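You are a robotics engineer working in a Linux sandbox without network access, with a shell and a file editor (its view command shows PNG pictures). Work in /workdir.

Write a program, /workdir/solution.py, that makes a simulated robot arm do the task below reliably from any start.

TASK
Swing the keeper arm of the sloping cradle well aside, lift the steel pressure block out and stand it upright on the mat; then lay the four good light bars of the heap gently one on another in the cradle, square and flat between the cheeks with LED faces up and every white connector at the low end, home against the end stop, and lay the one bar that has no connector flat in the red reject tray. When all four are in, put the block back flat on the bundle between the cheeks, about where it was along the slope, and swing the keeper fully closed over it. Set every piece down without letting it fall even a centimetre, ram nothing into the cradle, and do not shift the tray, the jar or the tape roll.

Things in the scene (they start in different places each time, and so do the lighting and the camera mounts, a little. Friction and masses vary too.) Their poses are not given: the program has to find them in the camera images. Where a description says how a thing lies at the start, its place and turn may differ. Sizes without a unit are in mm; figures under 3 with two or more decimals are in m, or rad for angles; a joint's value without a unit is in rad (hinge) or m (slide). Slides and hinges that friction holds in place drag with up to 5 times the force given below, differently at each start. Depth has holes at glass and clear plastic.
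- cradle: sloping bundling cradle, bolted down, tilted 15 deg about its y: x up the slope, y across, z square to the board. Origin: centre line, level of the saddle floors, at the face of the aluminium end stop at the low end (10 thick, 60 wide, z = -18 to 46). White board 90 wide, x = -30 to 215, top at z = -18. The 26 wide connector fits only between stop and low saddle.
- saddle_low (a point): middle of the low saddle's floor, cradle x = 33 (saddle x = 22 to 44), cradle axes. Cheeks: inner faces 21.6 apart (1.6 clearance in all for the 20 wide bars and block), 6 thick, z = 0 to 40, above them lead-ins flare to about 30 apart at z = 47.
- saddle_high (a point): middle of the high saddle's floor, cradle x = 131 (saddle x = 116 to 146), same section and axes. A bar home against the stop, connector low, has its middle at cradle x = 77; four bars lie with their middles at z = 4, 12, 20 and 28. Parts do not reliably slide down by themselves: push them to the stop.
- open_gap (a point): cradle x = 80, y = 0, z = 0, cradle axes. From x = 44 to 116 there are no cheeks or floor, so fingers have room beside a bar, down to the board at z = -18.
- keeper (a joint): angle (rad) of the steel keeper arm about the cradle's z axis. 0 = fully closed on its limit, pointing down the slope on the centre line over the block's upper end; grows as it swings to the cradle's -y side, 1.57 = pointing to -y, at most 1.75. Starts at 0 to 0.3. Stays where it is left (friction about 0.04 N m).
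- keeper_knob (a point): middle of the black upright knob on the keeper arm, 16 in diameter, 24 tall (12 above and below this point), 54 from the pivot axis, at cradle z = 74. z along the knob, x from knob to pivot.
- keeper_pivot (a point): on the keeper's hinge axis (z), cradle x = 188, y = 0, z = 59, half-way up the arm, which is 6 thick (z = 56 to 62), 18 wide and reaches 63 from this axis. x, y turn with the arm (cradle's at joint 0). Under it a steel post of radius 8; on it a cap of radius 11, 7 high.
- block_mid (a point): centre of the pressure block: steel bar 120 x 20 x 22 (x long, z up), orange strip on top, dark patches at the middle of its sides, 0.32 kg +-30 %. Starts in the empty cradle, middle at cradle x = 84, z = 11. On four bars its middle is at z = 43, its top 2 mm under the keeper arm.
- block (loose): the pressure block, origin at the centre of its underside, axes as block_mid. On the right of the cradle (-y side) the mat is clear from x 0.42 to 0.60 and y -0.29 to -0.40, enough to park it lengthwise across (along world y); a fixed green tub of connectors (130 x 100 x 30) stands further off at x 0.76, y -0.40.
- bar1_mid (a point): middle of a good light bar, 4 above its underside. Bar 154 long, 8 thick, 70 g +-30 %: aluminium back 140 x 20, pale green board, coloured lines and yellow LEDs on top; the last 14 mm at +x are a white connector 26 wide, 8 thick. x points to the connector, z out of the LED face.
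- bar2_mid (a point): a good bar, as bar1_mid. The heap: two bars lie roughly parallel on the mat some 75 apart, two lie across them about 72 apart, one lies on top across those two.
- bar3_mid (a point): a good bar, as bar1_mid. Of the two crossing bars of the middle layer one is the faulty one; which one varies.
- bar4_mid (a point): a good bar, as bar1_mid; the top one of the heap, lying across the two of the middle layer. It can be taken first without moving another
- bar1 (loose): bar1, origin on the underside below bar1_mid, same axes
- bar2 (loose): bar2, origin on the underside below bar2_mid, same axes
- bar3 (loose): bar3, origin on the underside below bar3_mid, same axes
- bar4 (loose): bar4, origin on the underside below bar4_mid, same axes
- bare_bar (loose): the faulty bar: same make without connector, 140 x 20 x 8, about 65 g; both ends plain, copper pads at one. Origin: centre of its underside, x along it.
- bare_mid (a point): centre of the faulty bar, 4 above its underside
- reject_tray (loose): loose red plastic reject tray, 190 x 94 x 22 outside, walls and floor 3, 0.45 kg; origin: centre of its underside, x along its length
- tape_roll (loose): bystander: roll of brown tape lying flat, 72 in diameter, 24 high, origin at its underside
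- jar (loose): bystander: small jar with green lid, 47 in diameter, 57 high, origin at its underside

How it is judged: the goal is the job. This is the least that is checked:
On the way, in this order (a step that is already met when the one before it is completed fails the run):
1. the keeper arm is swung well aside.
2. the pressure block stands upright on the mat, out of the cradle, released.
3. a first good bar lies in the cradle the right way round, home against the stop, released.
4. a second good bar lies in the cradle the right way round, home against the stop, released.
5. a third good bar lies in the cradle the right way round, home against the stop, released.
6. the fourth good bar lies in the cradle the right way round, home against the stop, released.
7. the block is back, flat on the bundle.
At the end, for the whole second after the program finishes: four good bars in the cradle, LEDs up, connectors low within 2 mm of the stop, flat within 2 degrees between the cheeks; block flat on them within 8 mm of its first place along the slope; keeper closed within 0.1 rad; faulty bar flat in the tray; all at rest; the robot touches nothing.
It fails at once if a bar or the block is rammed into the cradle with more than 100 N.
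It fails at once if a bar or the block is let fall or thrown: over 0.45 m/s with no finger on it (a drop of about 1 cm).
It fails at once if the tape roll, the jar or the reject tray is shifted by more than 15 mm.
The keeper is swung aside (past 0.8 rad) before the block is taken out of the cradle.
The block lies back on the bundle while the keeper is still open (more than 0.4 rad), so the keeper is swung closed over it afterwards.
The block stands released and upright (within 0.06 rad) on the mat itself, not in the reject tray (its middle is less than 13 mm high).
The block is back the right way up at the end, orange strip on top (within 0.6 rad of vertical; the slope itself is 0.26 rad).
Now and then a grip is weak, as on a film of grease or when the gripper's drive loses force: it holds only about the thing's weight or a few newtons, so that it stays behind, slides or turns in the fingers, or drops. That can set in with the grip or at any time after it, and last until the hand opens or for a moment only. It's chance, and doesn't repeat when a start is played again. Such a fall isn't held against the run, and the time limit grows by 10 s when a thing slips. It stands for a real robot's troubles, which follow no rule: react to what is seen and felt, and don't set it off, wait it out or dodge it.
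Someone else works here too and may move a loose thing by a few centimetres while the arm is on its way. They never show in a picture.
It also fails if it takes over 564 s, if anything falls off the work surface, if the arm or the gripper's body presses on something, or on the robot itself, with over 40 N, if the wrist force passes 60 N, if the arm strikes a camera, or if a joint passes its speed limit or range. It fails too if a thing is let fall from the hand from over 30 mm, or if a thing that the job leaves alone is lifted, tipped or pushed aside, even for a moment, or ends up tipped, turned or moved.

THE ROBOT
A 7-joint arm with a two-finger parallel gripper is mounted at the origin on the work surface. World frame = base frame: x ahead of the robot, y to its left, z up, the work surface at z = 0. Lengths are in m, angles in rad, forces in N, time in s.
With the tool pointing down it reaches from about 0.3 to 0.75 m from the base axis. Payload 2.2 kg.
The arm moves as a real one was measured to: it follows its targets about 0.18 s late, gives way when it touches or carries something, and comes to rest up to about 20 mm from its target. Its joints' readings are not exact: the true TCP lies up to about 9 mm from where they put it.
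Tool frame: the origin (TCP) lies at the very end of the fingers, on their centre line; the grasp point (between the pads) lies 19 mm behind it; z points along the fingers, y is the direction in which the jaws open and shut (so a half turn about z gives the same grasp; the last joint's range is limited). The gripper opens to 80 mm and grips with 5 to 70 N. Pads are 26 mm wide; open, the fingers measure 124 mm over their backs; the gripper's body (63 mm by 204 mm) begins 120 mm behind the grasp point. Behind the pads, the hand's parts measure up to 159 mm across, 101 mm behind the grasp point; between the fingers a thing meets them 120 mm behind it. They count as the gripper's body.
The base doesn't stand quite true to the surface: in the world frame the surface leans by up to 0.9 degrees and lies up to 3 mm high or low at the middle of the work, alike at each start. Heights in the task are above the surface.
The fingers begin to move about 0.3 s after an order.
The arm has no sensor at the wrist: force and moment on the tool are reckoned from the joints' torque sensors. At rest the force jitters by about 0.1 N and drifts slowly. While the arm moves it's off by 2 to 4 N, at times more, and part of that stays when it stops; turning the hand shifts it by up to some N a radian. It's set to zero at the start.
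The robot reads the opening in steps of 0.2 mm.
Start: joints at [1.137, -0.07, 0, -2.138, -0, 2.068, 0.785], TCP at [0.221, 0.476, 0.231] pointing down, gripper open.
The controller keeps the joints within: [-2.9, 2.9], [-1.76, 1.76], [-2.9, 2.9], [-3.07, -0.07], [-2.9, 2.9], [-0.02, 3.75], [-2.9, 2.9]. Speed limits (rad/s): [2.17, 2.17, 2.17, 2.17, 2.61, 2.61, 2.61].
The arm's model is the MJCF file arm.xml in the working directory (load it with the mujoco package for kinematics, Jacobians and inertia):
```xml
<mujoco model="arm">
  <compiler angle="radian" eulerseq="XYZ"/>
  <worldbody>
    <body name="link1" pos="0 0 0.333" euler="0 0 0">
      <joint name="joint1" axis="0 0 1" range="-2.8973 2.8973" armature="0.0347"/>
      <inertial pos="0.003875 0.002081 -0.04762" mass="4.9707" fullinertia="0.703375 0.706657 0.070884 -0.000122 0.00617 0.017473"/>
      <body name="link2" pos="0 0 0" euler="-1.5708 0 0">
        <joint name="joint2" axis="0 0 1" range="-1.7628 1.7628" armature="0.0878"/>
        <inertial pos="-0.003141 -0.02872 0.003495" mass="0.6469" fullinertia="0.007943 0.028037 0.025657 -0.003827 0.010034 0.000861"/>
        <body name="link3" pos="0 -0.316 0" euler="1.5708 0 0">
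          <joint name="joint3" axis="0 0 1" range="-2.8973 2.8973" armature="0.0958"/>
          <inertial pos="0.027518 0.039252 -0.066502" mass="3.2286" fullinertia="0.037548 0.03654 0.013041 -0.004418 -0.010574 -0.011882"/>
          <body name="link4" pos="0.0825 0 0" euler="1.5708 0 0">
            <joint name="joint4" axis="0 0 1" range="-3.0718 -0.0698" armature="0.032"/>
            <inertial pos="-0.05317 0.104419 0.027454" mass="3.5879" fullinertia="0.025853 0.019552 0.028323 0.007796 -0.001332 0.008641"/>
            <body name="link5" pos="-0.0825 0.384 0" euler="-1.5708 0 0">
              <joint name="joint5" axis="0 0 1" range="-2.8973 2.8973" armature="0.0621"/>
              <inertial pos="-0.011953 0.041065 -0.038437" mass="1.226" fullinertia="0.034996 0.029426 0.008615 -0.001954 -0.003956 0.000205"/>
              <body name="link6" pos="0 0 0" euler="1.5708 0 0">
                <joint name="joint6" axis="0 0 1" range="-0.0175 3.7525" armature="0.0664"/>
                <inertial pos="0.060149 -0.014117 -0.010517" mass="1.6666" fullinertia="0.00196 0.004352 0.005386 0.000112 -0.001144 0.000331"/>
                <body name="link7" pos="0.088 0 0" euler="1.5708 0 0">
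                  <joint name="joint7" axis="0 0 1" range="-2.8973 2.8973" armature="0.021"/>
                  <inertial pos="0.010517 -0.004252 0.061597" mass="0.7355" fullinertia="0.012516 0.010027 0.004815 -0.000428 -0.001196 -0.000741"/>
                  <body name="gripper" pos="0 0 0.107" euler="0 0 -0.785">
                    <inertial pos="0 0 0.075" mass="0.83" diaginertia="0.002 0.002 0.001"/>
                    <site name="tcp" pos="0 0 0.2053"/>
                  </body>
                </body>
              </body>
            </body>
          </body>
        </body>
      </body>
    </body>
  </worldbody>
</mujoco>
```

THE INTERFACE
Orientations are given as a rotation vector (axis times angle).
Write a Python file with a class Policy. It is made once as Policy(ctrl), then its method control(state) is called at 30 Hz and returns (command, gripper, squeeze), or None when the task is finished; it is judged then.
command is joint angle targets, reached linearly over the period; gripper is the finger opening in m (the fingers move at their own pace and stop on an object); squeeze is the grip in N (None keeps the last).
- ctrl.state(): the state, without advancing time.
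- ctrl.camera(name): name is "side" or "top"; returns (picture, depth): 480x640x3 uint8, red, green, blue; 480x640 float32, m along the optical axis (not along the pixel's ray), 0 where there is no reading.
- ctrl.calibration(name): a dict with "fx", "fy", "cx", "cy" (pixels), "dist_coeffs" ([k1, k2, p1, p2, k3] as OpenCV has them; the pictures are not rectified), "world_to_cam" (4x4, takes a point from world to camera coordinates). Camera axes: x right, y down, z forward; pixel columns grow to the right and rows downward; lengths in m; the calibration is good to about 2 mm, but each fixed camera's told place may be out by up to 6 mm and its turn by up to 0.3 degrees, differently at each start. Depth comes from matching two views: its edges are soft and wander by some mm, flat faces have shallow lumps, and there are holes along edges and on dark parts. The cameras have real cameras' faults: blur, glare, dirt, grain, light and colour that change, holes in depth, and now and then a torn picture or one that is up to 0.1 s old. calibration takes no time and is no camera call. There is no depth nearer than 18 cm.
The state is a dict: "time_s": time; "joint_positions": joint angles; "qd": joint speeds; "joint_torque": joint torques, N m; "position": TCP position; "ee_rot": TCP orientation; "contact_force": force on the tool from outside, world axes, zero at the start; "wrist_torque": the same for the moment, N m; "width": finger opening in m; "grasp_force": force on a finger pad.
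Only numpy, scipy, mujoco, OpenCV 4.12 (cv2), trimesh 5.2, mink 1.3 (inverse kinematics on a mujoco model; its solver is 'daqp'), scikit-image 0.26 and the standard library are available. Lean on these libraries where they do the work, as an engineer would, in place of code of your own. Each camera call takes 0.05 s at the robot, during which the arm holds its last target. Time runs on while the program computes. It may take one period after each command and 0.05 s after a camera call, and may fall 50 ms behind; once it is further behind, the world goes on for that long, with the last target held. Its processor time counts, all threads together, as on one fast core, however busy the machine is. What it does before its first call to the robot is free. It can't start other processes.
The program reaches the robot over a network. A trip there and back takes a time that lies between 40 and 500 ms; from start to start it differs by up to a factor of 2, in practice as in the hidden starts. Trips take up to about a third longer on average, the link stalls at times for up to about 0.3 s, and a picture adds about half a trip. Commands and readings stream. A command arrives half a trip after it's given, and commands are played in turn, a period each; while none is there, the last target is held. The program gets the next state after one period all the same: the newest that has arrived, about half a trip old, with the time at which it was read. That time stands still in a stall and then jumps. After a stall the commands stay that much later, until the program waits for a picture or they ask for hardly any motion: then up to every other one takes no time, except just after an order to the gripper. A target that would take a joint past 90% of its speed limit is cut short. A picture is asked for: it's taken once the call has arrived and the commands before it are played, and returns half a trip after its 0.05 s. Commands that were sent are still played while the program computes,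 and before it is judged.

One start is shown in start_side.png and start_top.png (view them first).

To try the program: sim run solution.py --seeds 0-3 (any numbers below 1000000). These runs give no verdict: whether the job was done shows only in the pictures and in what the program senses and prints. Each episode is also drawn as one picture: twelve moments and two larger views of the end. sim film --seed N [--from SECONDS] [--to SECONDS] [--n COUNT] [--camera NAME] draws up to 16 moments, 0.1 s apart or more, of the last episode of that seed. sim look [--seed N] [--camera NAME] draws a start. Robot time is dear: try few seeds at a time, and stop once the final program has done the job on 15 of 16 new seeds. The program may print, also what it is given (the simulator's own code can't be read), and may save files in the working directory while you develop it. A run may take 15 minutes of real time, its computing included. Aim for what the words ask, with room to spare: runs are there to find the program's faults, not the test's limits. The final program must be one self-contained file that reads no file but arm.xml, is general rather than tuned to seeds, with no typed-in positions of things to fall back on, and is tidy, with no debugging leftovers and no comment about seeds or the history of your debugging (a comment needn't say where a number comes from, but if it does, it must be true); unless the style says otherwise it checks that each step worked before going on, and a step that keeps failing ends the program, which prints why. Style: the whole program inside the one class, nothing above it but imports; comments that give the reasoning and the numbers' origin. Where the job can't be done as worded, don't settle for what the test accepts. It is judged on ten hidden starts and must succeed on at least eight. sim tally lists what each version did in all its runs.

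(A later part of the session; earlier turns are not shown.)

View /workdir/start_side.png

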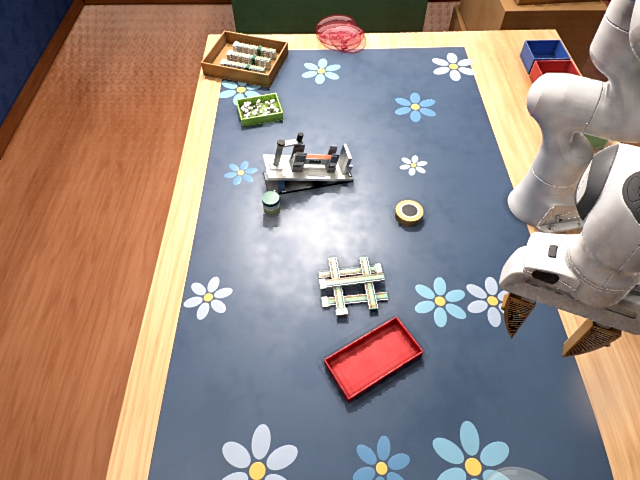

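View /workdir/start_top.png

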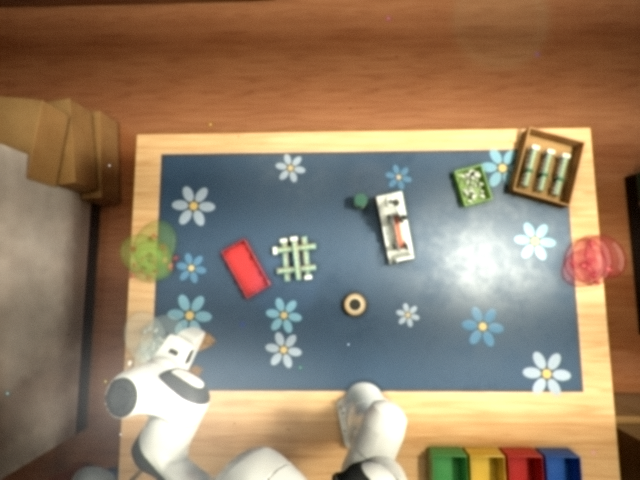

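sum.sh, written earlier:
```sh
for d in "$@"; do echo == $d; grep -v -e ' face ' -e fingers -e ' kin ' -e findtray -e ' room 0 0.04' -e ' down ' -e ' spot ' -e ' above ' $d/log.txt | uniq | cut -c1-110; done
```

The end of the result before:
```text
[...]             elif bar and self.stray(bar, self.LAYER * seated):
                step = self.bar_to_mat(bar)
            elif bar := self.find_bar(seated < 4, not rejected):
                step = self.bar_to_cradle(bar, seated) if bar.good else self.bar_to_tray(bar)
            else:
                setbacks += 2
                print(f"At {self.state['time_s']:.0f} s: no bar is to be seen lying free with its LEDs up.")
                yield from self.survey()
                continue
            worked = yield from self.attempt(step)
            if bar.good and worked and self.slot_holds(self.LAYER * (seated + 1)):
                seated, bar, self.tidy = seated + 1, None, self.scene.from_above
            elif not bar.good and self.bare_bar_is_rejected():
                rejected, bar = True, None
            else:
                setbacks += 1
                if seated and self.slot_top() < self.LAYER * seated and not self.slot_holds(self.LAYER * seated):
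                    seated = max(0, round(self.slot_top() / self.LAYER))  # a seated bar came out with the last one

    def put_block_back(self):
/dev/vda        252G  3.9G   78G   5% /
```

```bash
cd /workdir && sim run dbg.py --seeds 9,13,18,20 2>&1 | grep -v -e '    fr ' -e drawn; sim run dbg.py --seeds 14,15,21,22 2>&1 | grep -v -e '    fr ' -e drawn; sh dev/sum.sh data/run_{7595,6095,7287,4826,6870,7356,5886,5349} | grep -E '==|grip|lowered|pushed|flat|slot_top|keeper|onbundle|room' | cut -c1-62 | paste - - - | column -t -s$'\t' | cut -c1-200; python dev/ends.py 7595 6095 7287 4826 6870 7356 5886 5349
```

```text
seed 9: ran (299.11 s, 7.46 s of it while the program computed)
  peaks (forces smoothed over 0.04 s; joint_speed as a share of its limit): {'wrist_N': 11.14, 'joint_speed': 0.78}
  printed:
    ID 7595
    Done.
seed 13: ran (99.77 s, 3.59 s of it while the program computed)
  peaks (forces smoothed over 0.04 s; joint_speed as a share of its limit): {'wrist_N': 9.83, 'joint_speed': 0.51}
  printed:
    ID 6095
    Giving up: the block is not to be seen, or not upright.
seed 18: ran (318.34 s, 6.93 s of it while the program computed)
  peaks (forces smoothed over 0.04 s; joint_speed as a share of its limit): {'wrist_N': 9.0, 'joint_speed': 0.64}
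  printed:
    ID 7287
    Done.
seed 20: ran (303.52 s, 6.66 s of it while the program computed)
  peaks (forces smoothed over 0.04 s; joint_speed as a share of its limit): {'wrist_N': 8.03, 'joint_speed': 0.62}
  printed:
    ID 4826
    Done.
4 run
seed 14: ran (454.89 s, 17.81 s of it while the program computed)
  peaks (forces smoothed over 0.04 s; joint_speed as a share of its limit): {'wrist_N': 10.77, 'joint_speed': 0.76}
  printed:
    ID 6870
    At 200 s: the hand came down on something.
    At 215 s: the hand came down on something.
    At 230 s: the hand came down on something.
    At 246 s: the hand came down on something.
    At 262 s: the piece is held too far from its middle, and must be taken afresh.
    At 283 s: the piece slipped out of the fingers.
    At 399 s: the keeper was not felt to reach its limit.
    At 415 s: the keeper was not felt to reach its limit.
    At 431 s: the keeper was not felt to reach its limit.
    At 446 s: the keeper was not felt to reach its limit.
    Giving up: the keeper will not swing to where it should.
seed 15: ran (321.56 s, 8.27 s of it while the program computed)
  peaks (forces smoothed over 0.04 s; joint_speed as a share of its limit): {'wrist_N': 8.94, 'joint_speed': 0.7}
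  printed:
    ID 7356
    At 146 s: the grip feels weak; gripping again.
    Done.
seed 21: ran (320.85 s, 8.54 s of it while the program computed)
  peaks (forces smoothed over 0.04 s; joint_speed as a share of its limit): {'wrist_N': 9.1, 'joint_speed': 0.69}
  printed:
    ID 5886
    Done.
seed 22: ran (326.76 s, 8.58 s of it while the program computed)
  peaks (forces smoothed over 0.04 s; joint_speed as a share of its limit): {'wrist_N': 13.98, 'joint_speed': 0.71}
  printed:
    ID 5349
    At 164 s: the grip feels weak; gripping again.
    At 252 s: the grip feels weak; gripping again.
    Done.
4 run
bash: column: command not found
```

```bash
cd /workdir && cat > dev/sum2.sh <<'E'
for d in "$@"; do echo; echo == $d;  grep -E 'grip|lowered|pushed|flat|slot_top|keeper|onbundle|stray' data/run_$d/log.txt | uniq| python -c "
import sys,re
o=''
for l in sys.stdin:
    l=re.sub(r'-?\d+\.\d+',lambda m:('%.1f' if abs(float(m[0]))>1.6 else '%.2f')%float(m[0]),l); l=re.sub(r'\s+',' ',l); w=l.split(' ',2)
    if w[1] in('pushed','lowered'): w[2]=w[2].split(']')[0]+']'
    o+=('\n'+w[0] if w[1] in('grip','keeper') else ' |')+' '+w[1]+' '+w[2].strip()
print(o)"; done
E
sh dev/sum2.sh 7595 7287 4826 7356 5886 5349; cat data/run_6095/log.txt | grep -v 'face' | tail -22;  grep face data/run_6095/log.txt | tail -24 | head -12; grep -v face data/run_6870/log.txt | awk '$1>180' | cut -c1-120
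```

View /workdir/o.png

```text

== 7595
 | slot_top 0.08 21.6
36.4 keeper 0.01 0.02 0.90
45.9 keeper hand [182.3 -52.9 66.9] [-4.1 -0.87 0.50 ]
52.8 keeper 1.43 1.44 1
73.8 grip [-1.16 1.8 -1.32] 1 1 | lowered [ 0.93 -0.61 -0.14]
103.7 grip [-0.20 -1.30 3.2] 0.85 1 | lowered [-1.8 -0.41 -0.36] | pushed 5 [ 2.6 -0.14 -0.41] | pushed 9 [ 2.8 -0.19 -0.47] | slot_top 0.08 8.2 | lowered [0.13 0.01 0.09 ]
167.1 grip [-1.7 -1.31 7.1] 0.84 1 | lowered [-2.0 0.01 -0.53 ] | pushed 5 [ 2.3 0.55 -0.62] | pushed 9 [ 4.0 0.56 -0.74] | pushed 13 [ 4.2 0.49 -0.80] | slot_top 0.08 15.4
203.5 grip [-1.9 -0.35 13.1] 0.86 1 | lowered [-1.47 -0.10 -0.42] | pushed 5 [ 3.8 -0.72 -0.47] | pushed 9 [ 4.0 -0.76 -0.53] | slot_top 0.08 22.8
235.0 grip [ -0.22 2.2 -11.1] 0.65 0.60 | lowered [-1.55 -0.17 -0.45] | pushed 5 [ 3.0 -0.66 -0.27] | pushed 9 [ 3.1 -0.73 -0.35] | slot_top 0.08 31.1
263.9 grip [1.37 3.2 1.6 ] 1 1 | lowered [ 0.80 -0.27 0.46] | slot_top 0.08 53.4 | onbundle 0.08 0.08 1
279.7 keeper 1.44 1.44 1
290.8 keeper hand [135.3 1.05 65.6] [-2.9 -7.9 0.99 ]
297.4 keeper -0.03 -0.03 0.95 | slot_top 0.08 54.0

== 7287
 | slot_top 0.08 21.5
38.1 keeper 0.12 0.12 1
47.8 keeper hand [180.4 -51.1 67.2] [-3.4 0.56 1.00]
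55.4 keeper 1.35 1.38 1
76.4 grip [-1.9 1.27 -0.32] 1 1 | lowered [ 1.9 -0.34 0.96]
111.7 grip [ 1.44 0.99 -16.8] 0.72 0.80 | lowered [-1.59 -0.36 0.95] | pushed 5 [ 2.3 -0.20 0.86] | pushed 9 [ 2.6 -0.25 0.75] | slot_top 0.08 7.8 | lowered [-0.54 -0.24 0.40]
174.2 grip [-0.85 -0.20 42.9 ] 0.68 0.20 | grip2 [-0.72 0.28 42.1] 0.71 0.40 | lowered [-2.4 -0.18 1.05] | flattened [-2.5 -0.21 0.81] | pushed 5 [ 2.5 -0.52 0.73] | pushed 9 [ 2.9 -0.57 0.62] | slot_top 0.08 15.3
210.9 grip [-0.41 -0.43 17.9] 0.77 0.80 | lowered [-2.2 -0.10 0.80 ] | pushed 5 [ 2.4 -0.24 0.77] | pushed 9 [ 2.7 -0.29 0.66] | slot_top 0.08 22.6
244.9 grip [ 1.8 0.10 -16.0] 0.76 0.80 | lowered [-2.5 0.09 0.94] | pushed 5 [2.3 0.52 0.67] | pushed 9 [2.8 0.42 0.56] | slot_top 0.08 30.9
281.5 grip [ -3.2 1.11 -14.4 ] 1 1 | lowered [-0.91 0.11 0.47] | slot_top 0.08 54.4 | onbundle 0.08 0.08 1
298.6 keeper 1.36 1.38 1
309.0 keeper hand [135.4 3.5 65.9] [-1.9 -5.7 1.45]
316.4 keeper -0.04 -0.03 0.94 | slot_top 0.08 53.1

== 4826
 | slot_top 0.08 20.1
37.0 keeper -0.04 0.01 0.85
47.8 keeper hand [182.1 -54.4 66.7] [-5.3 -0.78 3.8]
54.6 keeper 1.43 1.42 0.90
76.4 grip [ 0.71 3.2 -4.7] 1 1 | lowered [-0.37 -0.44 0.30]
109.8 grip [-2.5 -2.1 3.3 ] 0.71 0.20 | grip2 [-2.1 1.6 4.2] 0.72 0.20 | lowered [-2.1 -0.09 1.34] | flattened [-2.2 -0.15 1.08 ] | pushed 5 [2.1 0.13 0.97] | pushed 9 [2.4 0.08 0.87] | slot_top 0.08 6.0 | lowered [-0.29 0.61 0.17]
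170.6 grip [-2.1 -2.4 17.0] 0.76 0.20 | grip2 [-1.17 2.2 15.6] 0.76 0.20 | lowered [-1.59 0.17 1.9] | flattened [-1.6 0.14 1.7] | pushed 5 [0.91 0.39 1.6] | pushed 9 [1.20 0.33 1.49 ] | slot_top 0.08 16.6
206.2 grip [-1.08 -1.9 -3.6] 0.75 0.20 | grip2 [-0.37 1.56 -1.9 ] 0.76 0.20 | lowered [-1.9 0.04 1.30] | flattened [-2.0 -0.02 1.06] | pushed 5 [0.67 0.22 0.98] | pushed 9 [0.92 0.16 0.86 ] | slot_top 0.08 24.3
239.9 grip [-3.1 -2.5 16.2] 0.73 0 | grip2 [-1.7 2.1 18.3] 0.71 0.20 | lowered [-1.56 0.01 1.7] | flattened [-1.6 -0.00 1.58] | pushed 5 [1.9 0.12 1.52] | pushed 9 [2.1 0.07 1.40] | slot_top 0.08 31.9
272.9 grip [4.0 0.94 8.7] 0.98 1 | lowered [-0.00 0.17 -0.34] | slot_top 0.08 53.6 | onbundle 0.08 0.08 0.99
285.2 keeper 1.43 1.43 0.90
295.1 keeper hand [136.8 0.98 65.3] [ 0.25 -6.9 3.0]
301.8 keeper -0.08 -0.01 0.80 | slot_top 0.08 54.1

== 7356
 | slot_top 0.08 21.5
42.3 keeper 0.21 0.20 0.89
51.9 keeper hand [180.1 -51.9 67.2] [-5.6 1.57 2.3]
59.7 keeper 1.36 1.35 1
80.6 grip [-1.29 1.7 3.6] 1 1 | lowered [-0.28 -0.44 -0.06]
112.7 grip [ -1.52 1.7 -27.4] 0.52 0 | grip2 [ -1.6 1.9 -23.4] 0.53 0
113.7 grip [ -1.40 1.7 -28.6] 0.54 0 | grip2 [ -1.49 1.8 -24.9] 0.53 0 | lowered [-2.0 0.39 -0.31] | pushed 5 [ 0.69 0.39 -0.35] | pushed 9 [ 1.09 0.36 -0.51] | slot_top 0.08 8.0
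153.9 grip [-0.98 -3.1 13.7] 0.62 0.67 | lowered [-2.3 0.60 -0.50] | pushed 5 [ 1.9 0.52 -0.58] | pushed 9 [ 2.4 0.49 -0.73] | slot_top 0.08 13.5 | lowered [-0.49 0.05 0.09]
215.1 grip [ 3.9 0.45 22.4 ] 0.48 0 | grip2 [ 3.7 0.17 12.0] 0.48 0
216.1 grip [ 4.0 0.46 22.1] 0.49 0 | grip2 [3.8 0.58 3.9] 0.47 0 | lowered [-2.0 0.68 -0.51] | pushed 5 [ 2.7 0.48 -0.66] | pushed 9 [ 3.1 0.45 -0.81] | slot_top 0.08 23.6
250.3 grip [ 1.56 0.83 -6.2] 0.57 0.67 | grip2 [ 1.58 0.88 -4.0] 0.56 0.67 | lowered [-1.7 0.75 0.46] | flattened [-1.7 0.73 0.36] | pushed 5 [2.2 0.61 0.24] | pushed 9 [2.6 0.57 0.12] | slot_top 0.08 30.5
286.9 grip [1.10 3.0 9.9] 1 1 | lowered [ 1.02 -0.82 -0.07] | slot_top 0.08 53.1 | onbundle 0.08 0.08 1
300.6 keeper 1.36 1.35 1
312.1 keeper hand [135.4 2.4 66.4] [-4.1 -7.2 2.5]
319.7 keeper -0.04 0.00 0.78 | slot_top 0.08 53.7

== 5886
 | slot_top 0.08 20.2
42.8 keeper -0.01 0.05 0.89
53.8 keeper hand [180.6 -51.5 66.5] [-1.21 2.5 0.70]
61.6 keeper 1.41 1.36 1
83.6 grip [-0.21 0.41 5.1] 1 1 | lowered [ 1.27 0.87 -0.16]
117.6 grip [-0.65 -1.28 17.4] 0.77 0.80 | lowered [-2.0 0.52 -0.35 ] | pushed 5 [ 1.9 0.36 -0.27 ] | pushed 9 [ 2.2 0.33 -0.41] | slot_top 0.08 8.7
153.8 grip [ 1.54 0.15 -38.1] 0.77 0.80 | lowered [-1.8 0.67 0.07] | pushed 5 [1.52 0.50 0.15] | pushed 9 [ 2.0 0.44 -0.05] | slot_top 0.08 15.3 | lowered [-0.32 0.45 0.11]
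220.3 grip [-0.83 -0.88 8.6] 0.73 0.80 | lowered [-2.1 0.03 -0.72] | pushed 5 [ 1.9 -0.12 -0.82] | pushed 9 [ 2.2 -0.17 -0.95] | slot_top 0.08 25.0
250.7 grip [-0.14 0.59 33.4] 0.69 0.80 | lowered [-2.1 0.60 -0.34] | pushed 5 [ 1.9 0.45 -0.16] | pushed 9 [ 2.2 0.40 -0.29] | slot_top 0.08 31.8
284.1 grip [-1.19 2.1 5.3] 1 1 | lowered [ 0.58 -0.14 0.03] | slot_top 0.08 55.5 | onbundle 0.08 0.08 1
301.1 keeper 1.42 1.35 1
311.4 keeper hand [135.1 3.3 66.3] [-1.8 -5.8 1.7]
318.9 keeper -0.06 -0.00 0.89 | slot_top 0.08 54.1

== 5349
 | slot_top 0.08 21.0
40.6 keeper 0.14 0.14 0.95
51.3 keeper hand [186.3 -53.5 66.9] [-1.43 -0.99 -0.36]
58.9 keeper 1.55 1.51 1
79.5 grip [-0.26 1.49 3.6] 1 1 | lowered [ 0.58 0.48 -0.28]
111.9 grip [0.38 0.18 4.3] 0.79 1 | lowered [-1.9 0.04 -0.10 ] | pushed 5 [ 1.50 0.31 -0.26] | pushed 9 [ 1.8 0.22 -0.37 ] | slot_top 0.08 6.8 | lowered [0.07 0.03 3.1]
174.7 grip [ 1.18 -0.15 -10.1] 0.75 1 | lowered [ 1.07 2.9 21.8] | lowered [ 2.3 3.4 20.0] | lowered [-1.51 2.9 1.7] | pushed 5 [-0.92 3.8 1.9] | pushed 9 [-0.52 3.9 1.7] | slot_top 0.08 15.5
221.7 grip [ -4.9 0.36 -20.4] 0.75 0 | grip2 [ -8.0 0.20 -28.9] 0.85 1 | lowered [-2.1 2.4 2.7] | flattened [-2.3 2.7 -1.7] | pushed 5 [ 2.7 2.7 -1.8 ] | pushed 9 [ 3.1 2.8 -1.9 ] | slot_top 0.08 25.1
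259.6 grip [-0.16 0.98 26.2] 0.75 1 | lowered [-1.9 2.5 -0.44 ] | pushed 5 [ 2.6 2.6 -0.96] | pushed 9 [ 3.0 2.7 -1.10] | slot_top 0.08 31.9
291.4 grip [ -8.5 2.5 -26.4] 1 1 | lowered [-0.24 2.8 -0.20] | slot_top 0.08 54.7 | onbundle 0.08 0.08 1
306.6 keeper 1.55 1.51 1
317.4 keeper hand [136.1 -0.27 67.3] [-0.98 -3.5 1.18]
324.9 keeper -0.04 -0.02 0.95 | slot_top 0.08 52.2
15.8 kin [-9.634  0.98  -2.982 -0.685  1.798  2.691  1.205  0.754 -1.512  0.14  -0.758] [-0.07  -0.01   0.011]
25.4 fingers [-0.001  0.002] 1
25.4 kin [-7.541  1.428 -4.361  3.472 -1.378  3.97   2.025  0.57  -3.327 -0.59  -2.373] [-0.374  0.403  0.368 -0.61   0.078 -0.179]
36.9 fingers [0.    0.001] 0.9808
36.9 kin [-5.775  1.195 -4.414  2.418 -4.296  5.11   2.856  1.213 -5.171 -0.058 -3.616] [-0.033  0.78   0.408 -0.033 -0.419 -1.097  0.219  0.093 -0.488]
41.5 fingers [0.001 0.003] 1
41.5 kin [-3.876  2.011 -4.382  2.02  -6.393  5.077  2.689  0.286 -8.245  3.649 -4.823] [-0.109  0.739  0.994  0.882 -0.286 -0.472 -0.583 -1.67   0.074 -0.23  -0.299]
41.5 keeper 0.01412 -0.003122 1
51.5 keeper hand [186.7   -52.509  67.286] [-0.943  1.1   -0.436]
58.9 keeper 1.513 1.488 1
58.9 spot [ 0.344 -0.288  0.   ]
58.9 room 0 0.04
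65.5 down [-0.105  0.559  3.44 ] 0
66.7 closed [-0.079  0.887  3.404] 0.01775 50
71.7 slot 0.3679 2.413
75.5 slot -22.78 23.91
76.8 show [0.    0.    0.088] 3.727
79.6 grip [-1.024  0.989  3.808] 1 1
88.8 lowered [ 1.217  0.718 -0.695] [ 1.512 -0.863 -0.596]
97.4 slot_top 0.064 -17.35
97.4 slot_top 0.08 -17.39
97.4 slot_top 0.096 -17.46
97.4 face [ 0.592 -0.244  0.068] -0.7463 0.04007 [ 88.401  98.277 100.022]
97.4 face [ 0.644 -0.24   0.039] -0.7776 0.01786 [ 89.466  99.477 103.99 ]
97.4 face [0.602 0.08  0.021] -0.009983 0.002203 [151.819 170.162 134.36 ]
97.4 face [0.77  0.04  0.036] -0.5896 0.0178 [ 54.405 101.079  81.602]
97.4 face [ 0.34  -0.29   0.019] -0.0617 0.001728 [169.79   90.031  62.288]
97.4 face [ 0.456 -0.228  0.027] -0.6444 0.01468 [60.127 68.333 72.504]
97.4 face [ 0.402 -0.222  0.027] -0.6228 0.01517 [ 90.58   99.246 102.027]
97.4 face [ 0.654 -0.158  0.026] 0.6869 0.01601 [68.018 82.759 94.378]
97.4 face [0.562 0.066 0.015] -0.04098 0.006041 [146.442 172.586 129.8  ]
97.4 face [0.462 0.3   0.01 ] -0.02802 0.0005979 [134.7    32.05   33.843]
97.4 face [0.456 0.21  0.01 ] -0.02607 0.0007529 [140.727  25.936  28.441]
97.4 face [0.74  0.02  0.022] -0.6101 0.01447 [52.317 71.945 84.069]
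 [ 0.153  0.987 -0.041 -0.283]
 [ 0.259  0.     0.966  0.037]
 [ 0.     0.     0.     1.   ]]
180.1 flattened [ 0.298  2.478 -1.15 ]
181.7 pushed 5 [ 1.675  2.461 -1.184] [-3.124 -1.136  0.352] 30
182.6 pushed 9 [ 1.965  2.491 -1.283] [-7.53  -0.671  0.132] 30
190.6 slot_top 0.08 15.97
190.6 slot_top 0.08 15.97
190.6 findtray [0.415 0.448 0.   ] 0.9072
190.6 bar True [0.507 0.282 0.   ] 2.823 0.008414 [3.736 5.089] [0.915 0.857 0.938 1.   ]
190.6 room 0 0.04
197.7 hover [-0.207  0.213  1.039] 0.8318 0.8571
200.2 down [-0.346 -0.265  4.041] 2.046
207.8 slot_top 0.08 16.17
207.8 slot_top 0.08 16.17
207.8 slot_top 0.08 16.17
207.8 slot_top 0.064 15.15
207.8 slot_top 0.08 16.17
207.8 slot_top 0.096 17.28
207.8 findtray [0.415 0.448 0.   ] 0.9409
207.8 bar True [0.507 0.282 0.   ] 2.822 0.008231 [3.617 5.34 ] [0.938 0.857 0.951 1.   ]
207.8 room 0 0.04
212.5 hover [-0.087  0.228  1.391] 0.8302 0.8571
215.0 down [-0.26  -0.129  4.009] 2.228
222.9 slot_top 0.08 16.07
222.9 slot_top 0.08 16.07
222.9 slot_top 0.08 16.07
222.9 slot_top 0.064 16.38
222.9 slot_top 0.08 16.07
222.9 slot_top 0.096 15.77
222.9 findtray [0.415 0.448 0.   ] 0.9536
222.9 bar True [0.507 0.282 0.   ] 2.823 0.008223 [3.669 5.054] [0.938 0.857 0.951 1.   ]
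222.9 room -0.03 0.04
227.8 hover [ 0.115 -0.154  1.719] 0.699 0.8889
230.2 down [-30.244  -0.097   4.319] 2.188
237.8 slot_top 0.08 16.2
237.8 slot_top 0.08 16.2
237.8 slot_top 0.08 16.2
237.8 slot_top 0.064 16.56
237.8 slot_top 0.08 16.2
237.8 slot_top 0.096 16.02
237.8 findtray [0.415 0.448 0.   ] 0.9494
237.8 bar True [0.507 0.282 0.   ] 2.823 0.008315 [3.672 5.521] [0.93  0.857 0.951 1.   ]
237.8 room -0.03 0.04
243.2 hover [-0.057  0.029  0.659] 0.7087 0.8889
245.7 down [-30.261  -0.084   4.316] 2.17
253.6 slot_top 0.08 16.87
253.6 slot_top 0.08 16.87
253.6 slot_top 0.08 16.87
253.6 slot_top 0.064 17.84
253.6 slot_top 0.08 16.87
253.6 slot_top 0.096 16.75
253.6 findtray [0.415 0.448 0.   ] 0.9536
253.6 bar True [0.507 0.282 0.   ] 2.823 0.008524 [3.506 5.38 ] [0.946 0.857 0.963 1.   ]
253.6 room 0.03 0.04
258.2 hover [-0.178  0.246  1.476] 0.8611 0.8571
260.7 down [29.748 -0.126  3.74 ] 2.122
262.1 closed [29.516 -0.87   5.333] 0.01739 29.98
271.2 slot_top 0.08 18.16
271.2 slot_top 0.08 18.16
273.8 slot_top 0.08 16.62
273.8 slot_top 0.064 16.42
273.8 slot_top 0.08 16.62
273.8 slot_top 0.096 16.82
273.8 findtray [0.415 0.448 0.   ] 0.962
273.8 bar True [0.507 0.282 0.   ] 2.819 0.008039 [3.554 5.083] [0.953 0.857 0.951 1.   ]
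273.8 room 0 0.04
278.4 hover [-0.314  0.138  1.046] 0.8962 0.8571
280.9 down [-0.296 -0.22   3.612] 1.9
282.4 closed [-0.596 -0.978  5.231] 0.01537 30
282.4 show [0.    0.    0.088] 10.47
291.1 slot_top 0.08 15.95
291.1 slot_top 0.08 15.95
291.1 slot_top 0.08 15.95
291.1 slot_top 0.08 15.95
291.1 slot_top 0.08 15.95
291.1 slot_top 0.064 14.91
291.1 slot_top 0.08 15.95
291.1 slot_top 0.096 17.28
291.1 findtray [0.415 0.448 0.   ] 0.9283
291.1 bar True [0.508 0.282 0.   ] 2.826 0.008022 [3.731 5.41 ] [0.938 0.857 0.951 1.   ]
291.1 room 0 0.04
296.2 hover [-0.211  0.264  0.93 ] 0.819 0.8571
298.7 down [-0.288 -0.234  3.617] 1.901
300.1 closed [-0.608 -1.029  5.315] 0.01537 30
300.1 show [0.    0.    0.088] 10.84
307.1 grip [ 0.644  0.272 13.237] 0.6957 1
310.5 above [-2.137 -0.176 39.321] [ 0.368 -1.164 -1.514]
313.3 lowered [-1.446  2.251  7.581] [-0.925  0.403 -1.223]
317.1 lowered [ 0.35   2.431 -0.915] [ 1.951 -1.283 -0.075]
318.6 pushed 5 [ 2.619  2.449 -0.97 ] [-2.744 -0.074 -0.645] 30
319.5 pushed 9 [ 3.015  2.479 -1.076] [-6.625 -0.197  0.237] 30
326.4 slot_top 0.08 24.05
326.4 slot_top 0.08 24.05
326.4 findtray [0.415 0.448 0.   ] 0.9283
326.4 bar True [0.482 0.209 0.   ] -0.3202 0.007461 [5.4   3.743] [0.976 1.    0.938 1.   ]
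326.4 room 0 0.04
331.8 hover [ 0.212  0.185 -1.65 ] 0.9633 0.8571
334.3 down [0.154 0.206 2.827] 1.802
336.0 closed [-0.671  0.161  4.135] 0.01537 30
336.0 show [0.    0.    0.088] 11.08
342.2 grip [ -9.352   1.171 -24.534] 0.7794 1
345.6 above [-2.14  -0.107 31.007] [ 0.3    0.121 -0.717]
348.7 lowered [-2.209  2.345 -0.304] [ 2.39  -0.068  2.112]
350.5 pushed 5 [ 2.415  2.315 -0.409] [-3.292  0.064 -0.853] 30.01
351.4 pushed 9 [ 2.813  2.359 -0.515] [-7.635  0.689 -0.888] 30.01
358.3 slot_top 0.08 33.08
358.3 slot_top 0.08 33.08
358.3 block [ 0.351 -0.388  0.   ] [ 0.352 -0.394  0.021] [0.909 1.    1.    1.   ]
358.3 room 0 0.04
363.4 hover [-1.378  0.387 -3.576] 0.9167 1
366.1 down [ 0.044 -0.068  2.885] 0.5156
367.6 closed [ 0.28  -1.063  4.087] 0.01684 50
367.6 show [0.    0.    0.088] 10.22
373.1 grip [ 6.676  6.601 -6.851] 0.9697 1
373.1 grip2 [ 3.655 -4.755 -6.624] 0.9394 1
374.5 above [ 0.148 -0.027 22.735] [-1.274  0.076 -3.55 ]
377.4 lowered [ 0.796 -2.532 -0.184] [-0.585 -0.131 -4.287]
379.5 flattened [ 1.656 -2.897 -3.98 ]
386.1 slot_top 0.08 55.48
386.1 slot_top 0.08 55.48
386.1 onbundle 0.08652 0.084 0.9844
386.1 keeper 1.508 1.513 1
396.8 keeper hand [136.088  -1.343  68.079] [ 0.289 -5.652 -2.34 ]
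405.7 keeper -0.07818 -0.04536 1
412.7 keeper hand [134.186  -1.33   66.673] [-0.116 -4.327  0.085]
421.4 keeper -0.07699 -0.04508 1
428.4 keeper hand [134.079  -1.405  66.655] [-1.002 -4.808 -2.007]
437.4 keeper -0.05943 -0.04884 1
444.4 keeper hand [134.034  -1.595  66.667] [ 1.678 -4.497 -1.851]
453.1 keeper -0.09342 -0.04914 1
```

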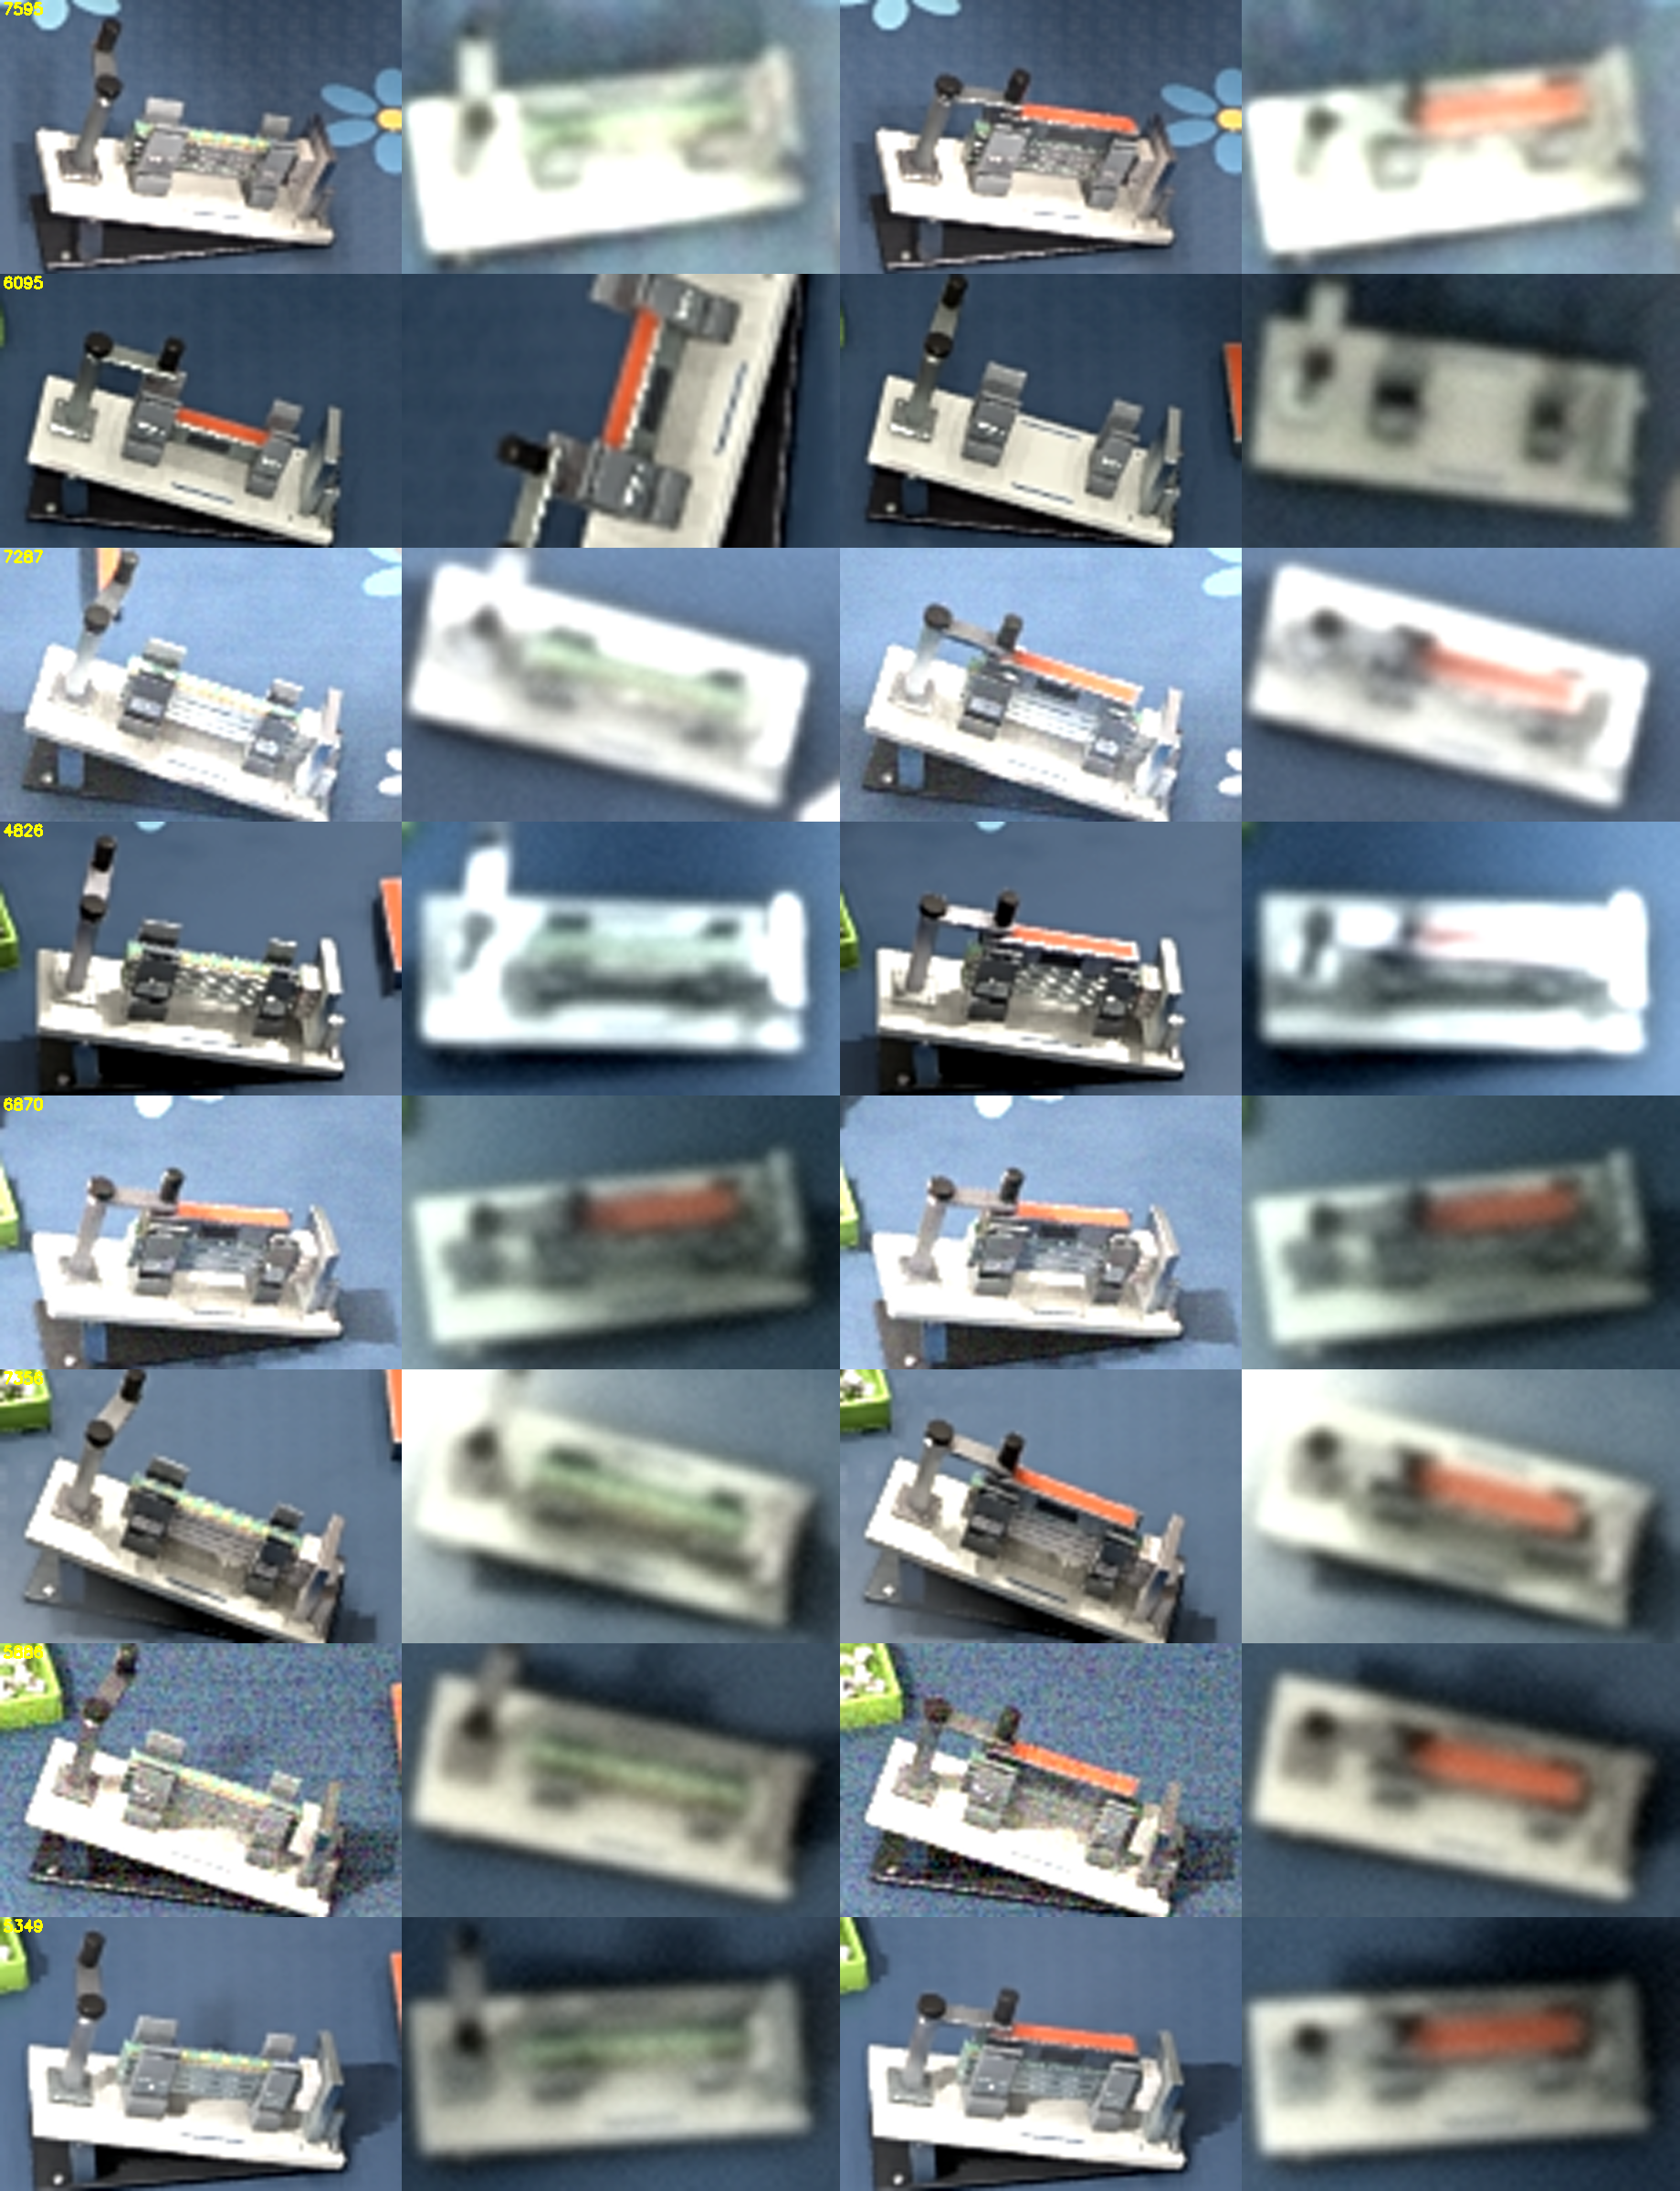

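```bash
cd /workdir && grep -v -e face -e slot_top -e findtray data/run_6870/log.txt | awk '$1<182' | cut -c1-150|tail -58;  grep -v -e face -e slot_top -e findtray data/run_5349/log.txt | awk '$1>95 && $1<225' | cut -c1-110; cat > /tmp/a.py <<'E'
import sys; sys.path.insert(0,'dev')
from view import *
np.set_printoptions(precision=2,suppress=True,linewidth=190)
for i in '6870','5349':
    R=rd(i); L=[r[1] for r in R if r[0]=='st']; t0=''
    for l in L:
        if l['tag']!=t0 and l['tag'] in('closed','lowered'): print(i,'%.0f'%l['time_s'],l['tag'],np.array(l['joint_positions']),np.array(l['joint_torque']), l['width'])
        t0=l['tag']
E
python /tmp/a.py
```

```text
3.3 board 0.9817 0.6 [ 1.371 -0.601 22.276]
3.3 board 0.9798 0.6 [ 1.992 -0.827  0.887]
3.3 cradle [ 0.451 -0.285  0.038] 0.1821 0.386 -0.001329
3.3 bar True [0.494 0.239 0.016] -0.2076 0.02251 [4.701 2.86  1.737] [0.762 0.714 0.807 1.   ]
14.4 fingers [ 0.005 -0.   ] 0.9828
14.4 kin [-3.974 -2.524 -3.518 -1.397  1.971  0.176  0.994  0.053 -1.02   0.012 -0.472] [-0.026  0.018  0.024]
23.4 fingers [-0.001  0.001] 0.9825
23.4 kin [-2.664 -3.758 -4.962  1.491  1.311  2.512  1.05   0.492 -0.887 -0.233 -1.137] [-0.203  0.246  0.22  -0.337  0.048 -0.085]
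32.0 fingers [-0.001  0.002] 0.9808
32.0 kin [ 1.534 -3.595 -4.84   1.068 -3.972  4.679  2.133  1.789 -5.291  0.056 -3.439] [-0.152  0.334  0.246  0.156 -0.065 -0.785  0.017  0.245 -0.39
36.1 fingers [-0.     0.003] 0.871
36.1 kin [ 3.662 -2.849 -4.491  1.54  -6.084  5.801  2.532  0.733 -8.335  3.995 -4.549] [-0.279  0.208  0.654  0.441  0.062  0.583 -0.382 -1.721 -0.  
36.1 keeper -0.05998 -0.03727 0.95
45.4 keeper hand [186.619 -54.313  66.882] [-2.032  0.783 -0.063]
52.1 keeper 1.491 1.514 1
52.1 spot [ 0.352 -0.392  0.   ]
52.1 room 0 0.04
58.1 down [-0.575  0.62   2.968] 0
59.2 closed [-0.915 -0.971  3.214] 0.01775 49.98
64.0 slot -2.705 -0.699
67.6 slot -25.72 20.83
68.8 show [0.    0.    0.088] 9.491
71.2 grip [-1.785  3.615 -4.499] 1 1
71.2 grip2 [-3.722 -2.601 -2.976] 0.9722 1
79.1 lowered [-1.283  0.427 -2.499] [-0.834  1.228 -4.187]
82.1 flattened [-1.589  0.556 -3.174]
89.7 block [ 0.352 -0.389  0.   ] [ 0.352 -0.394  0.021] [0.886 1.    1.    1.   ]
89.7 bar True [0.494 0.239 0.016] -0.2063 0.02256 [4.295 2.902 1.7  ] [0.754 0.714 0.805 1.   ]
89.7 room 0 0.04
96.2 hover [-1.383 -0.029 -0.975] 0.7411 0.2857
98.8 down [-0.147 -0.03   0.964] 0
100.0 closed [-0.146 -0.03   0.963] 0.01739 29.99
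100.0 show [0.    0.    0.088] 11.38
106.4 grip [ 0.361 -1.463  7.777] 0.7714 1
107.8 above [-2.024 -0.217 54.579] [ 1.07  -0.265 -2.284]
112.1 lowered [-1.873 -0.413  0.168] [ 1.107 -0.859  1.526]
113.8 pushed 5 [ 0.861 -0.2    0.067] [-4.251 -1.132  0.002] 29.99
114.8 pushed 9 [ 1.099 -0.238 -0.02 ] [-8.177 -1.268  0.574] 29.99
121.7 bar False [0.529 0.236 0.008] -1.912 0.01583 [1.378 1.236 4.71 ] [0.864 1.    0.847 1.   ]
121.7 room 0 0.04
127.5 hover [ 0.159 -0.137 -1.021] 0.8875 1
130.1 down [-0.438 -0.549  0.85 ] 0
131.2 closed [-0.436 -0.55   0.848] 0.01739 30
136.2 tray [ 1.257 -0.361  5.274] 0.9714 0.9556
140.3 lowered [-0.032  0.703  0.138] [ 0.726 -0.419  0.271]
148.0 bar True [0.458 0.258 0.008] 1.203 0.01642 [3.168 5.484] [0.922 1.    0.854 1.   ]
148.0 room 0 0.04
152.1 hover [-0.062  0.129 -1.934] 0.9082 1
154.7 down [-0.174  0.045  1.041] 0
155.8 closed [-0.176  0.047  1.039] 0.01739 30
155.8 show [0.    0.    0.088] 11.4
166.1 grip [ 1.268 -6.198  5.566] 0.7273 1
166.1 grip2 [ 4.247 -4.497  4.385] 0.7059 1
170.5 above [-1.894 -0.231 46.849] [ 1.18  -0.815 -1.526]
173.2 lowered [-1.924  2.385 15.75 ] [ 0.101  2.123 -1.342]
177.2 lowered [ 0.368  2.425 -0.827] [ 1.874 -0.533  2.48 ]
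180.1 flattened [ 0.298  2.478 -1.15 ]
181.7 pushed 5 [ 1.675  2.461 -1.184] [-3.124 -1.136  0.352] 30
96.7 block [ 0.36  -0.319  0.   ] [ 0.358 -0.326  0.02 ] [1.    1.    0.966 0.333]
96.7 bar True [0.569 0.09  0.016] -0.6519 0.02293 [5.228 2.991 1.691] [0.853 1.    0.819 1.   ]
96.7 room 0 0.04
101.6 hover [-0.049  0.099  2.563] 0.908 1
104.3 down [-0.597  0.386  0.851] 0
105.5 closed [-0.597  0.387  0.849] 0.01739 30
105.5 show [0.    0.    0.088] 6.191
111.9 grip [0.377 0.184 4.262] 0.7867 1
113.4 above [-1.923  0.059 54.532] [ 0.159 -0.313 -0.864]
117.9 lowered [-1.895  0.045 -0.1  ] [-0.221 -0.748  1.778]
119.8 pushed 5 [ 1.505  0.313 -0.259] [-3.435 -1.37   1.548] 30
120.8 pushed 9 [ 1.753  0.222 -0.37 ] [-6.807 -0.825  1.948] 30
128.4 bar False [0.594 0.068 0.008] -2.228 0.01644 [0.808 0.829 4.569] [0.857 1.    0.861 1.   ]
128.4 room 0 0.04
133.2 hover [ 0.416 -0.104 -0.275] 0.8108 1
136.2 down [-0.567 -0.537 -0.115] 0
137.4 closed [-0.568 -0.537 -0.115] 0.01757 30
143.2 tray [ 0.148 -0.073 -0.601] 1 1
147.3 lowered [0.066 0.03  3.086] [1.338 0.474 3.897]
155.5 bar True [0.536 0.113 0.008] 1.004 0.0151 [2.613 4.572] [0.76  0.778 0.793 1.   ]
155.5 room 0 0.04
160.1 hover [-0.274  0.01   2.366] 0.6806 0.6667
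162.8 down [-0.283 -0.062  0.935] 0
164.3 closed [-0.282 -0.063  0.935] 0.01665 18.22
166.8 closed [-0.283 -0.064  0.936] 0.01519 30
166.8 show [0.    0.    0.088] 5.614
174.7 grip [  1.177  -0.148 -10.129] 0.7467 1
180.4 above [-1.96  -0.207 46.508] [0.309 0.124 0.209]
183.4 lowered [ 1.067  2.891 21.825] [-0.862  0.585  4.577]
187.5 lowered [ 2.298  3.431 19.962] [ 2.233  1.144 13.772]
192.3 lowered [-1.506  2.948  1.677] [-0.548  1.904  4.169]
194.1 pushed 5 [-0.923  3.798  1.898] [-5.464  2.558  1.217] 30.01
195.2 pushed 9 [-0.522  3.934  1.743] [-8.795  1.075  1.838] 30.01
203.8 bar True [0.591 0.121 0.   ] -0.6599 0.008396 [5.689 3.577] [0.973 0.857 0.988 1.   ]
203.8 room 0 0.04
209.9 hover [-0.188  0.211  2.865] 0.9884 0.8571
212.6 down [ 1.604 -0.669  2.823] 1.184
214.3 closed [3.383 0.475 6.362] 0.01373 30
214.3 show [0.    0.    0.088] 7.088
221.7 grip [ -4.868   0.36  -20.386] 0.75 0
221.7 grip2 [ -8.026   0.201 -28.911] 0.8481 1
6870 59 closed [-0.51  0.24 -0.   -2.27  0.37  2.7  -0.23] [  0.34 -35.22   0.62  20.14   0.02   2.69  -0.06] 0.017751
6870 79 lowered [-0.84  0.3  -0.   -2.31 -0.02  2.62  1.53] [ -1.36 -37.5   -0.62  20.01   0.4    3.05   0.12] 0.017751
6870 112 lowered [-0.52  0.25  0.   -2.27  0.37  2.7  -0.23] [ -0.16 -34.87   0.04  20.32   0.12   2.88  -0.09] 0.017385
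6870 131 closed [ 0.42  0.41  0.   -2.11 -0.    2.53 -0.02] [ -0.61 -40.38  -0.15  19.84   0.24   2.52  -0.07] 0.017385
6870 140 lowered [ 0.82  0.49  0.   -1.98 -0.    2.49  1.08] [ -0.37 -42.98   0.22  20.25   0.4    2.64  -0.13] 0.017385
6870 173 lowered [ 1.22 -1.68 -1.45 -2.17 -1.62  1.67 -2.28] [ 0.79 24.56 30.67 -2.32  0.83  3.44  0.04] 0.017385
6870 262 closed [ 2.41 -1.68 -1.55 -2.06 -1.66  1.51  2.45] [-1.06 27.17 31.28 -1.7   0.67  2.87  0.11] 0.017385
6870 313 lowered [ 1.22 -1.68 -1.45 -2.17 -1.62  1.65  0.86] [-0.5  24.47 30.24 -0.81  0.75  3.19 -0.1 ] 0.015372
6870 349 lowered [ 1.22 -1.68 -1.46 -2.17 -1.63  1.7   0.86] [ 0.72 24.27 29.75 -1.54  0.75  3.22  0.2 ] 0.015555
6870 377 lowered [ 1.2  -1.68 -1.43 -2.19 -1.61  1.66  0.86] [-0.25 24.41 31.57 -0.79  0.85  3.61 -0.06] 0.016836
5349 66 closed [-0.33  0.18  0.   -2.39  0.3   2.8   0.11] [ -0.9  -33.09  -0.69  20.04   0.17   3.11   0.06] 0.017751
5349 88 lowered [-0.72  0.22 -0.   -2.45 -0.01  2.67 -1.49] [  0.28 -32.49   0.89  19.15   0.51   3.49   0.4 ] 0.017751
5349 118 lowered [-0.33  0.17 -0.   -2.4   0.3   2.81  0.1 ] [ -0.67 -31.26  -0.33  18.84  -0.09   2.88  -0.1 ] 0.017385
5349 137 closed [ 0.11  0.47  0.   -2.01 -0.    2.49 -0.01] [ -0.23 -41.72   0.2   20.29   0.38   2.68   0.19] 0.017568
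5349 147 lowered [ 0.61  0.28  0.   -2.33 -0.    2.62  1.4 ] [ -0.56 -32.6   -0.28  17.57   0.3    2.99  -0.03] 0.014091
5349 164 closed [ 0.21  0.35 -0.   -2.2  -0.    2.56 -0.01] [ -0.8  -37.19  -0.22  19.35   0.31   2.73   0.33] 0.016653
5349 183 lowered [ 1.33 -1.64 -1.45 -2.29 -1.65  1.64 -1.95] [ 0.2  20.24 26.65  0.03  0.2   3.39  0.3 ] 0.015189000000000001
5349 230 lowered [ 1.32 -1.68 -1.46 -2.3  -1.69  1.67  1.19] [-0.72 21.92 29.01 -0.46  0.37  3.13  0.02] 0.013725000000000001
5349 252 closed [ 1.96 -1.68 -1.56 -2.09 -1.66  1.51  2.3 ] [-1.48 26.62 29.87 -1.13  0.49  2.15  0.25] 0.017934
5349 264 lowered [ 1.34 -1.68 -1.44 -2.28 -1.67  1.62  1.18] [-0.75 22.54 29.24  0.09  0.26  3.07  0.26] 0.015555
5349 299 lowered [ 1.33 -1.68 -1.44 -2.29 -1.69  1.66  1.18] [ 0.27 21.99 29.62 -0.78  0.4   3.84  0.03] 0.016836
```

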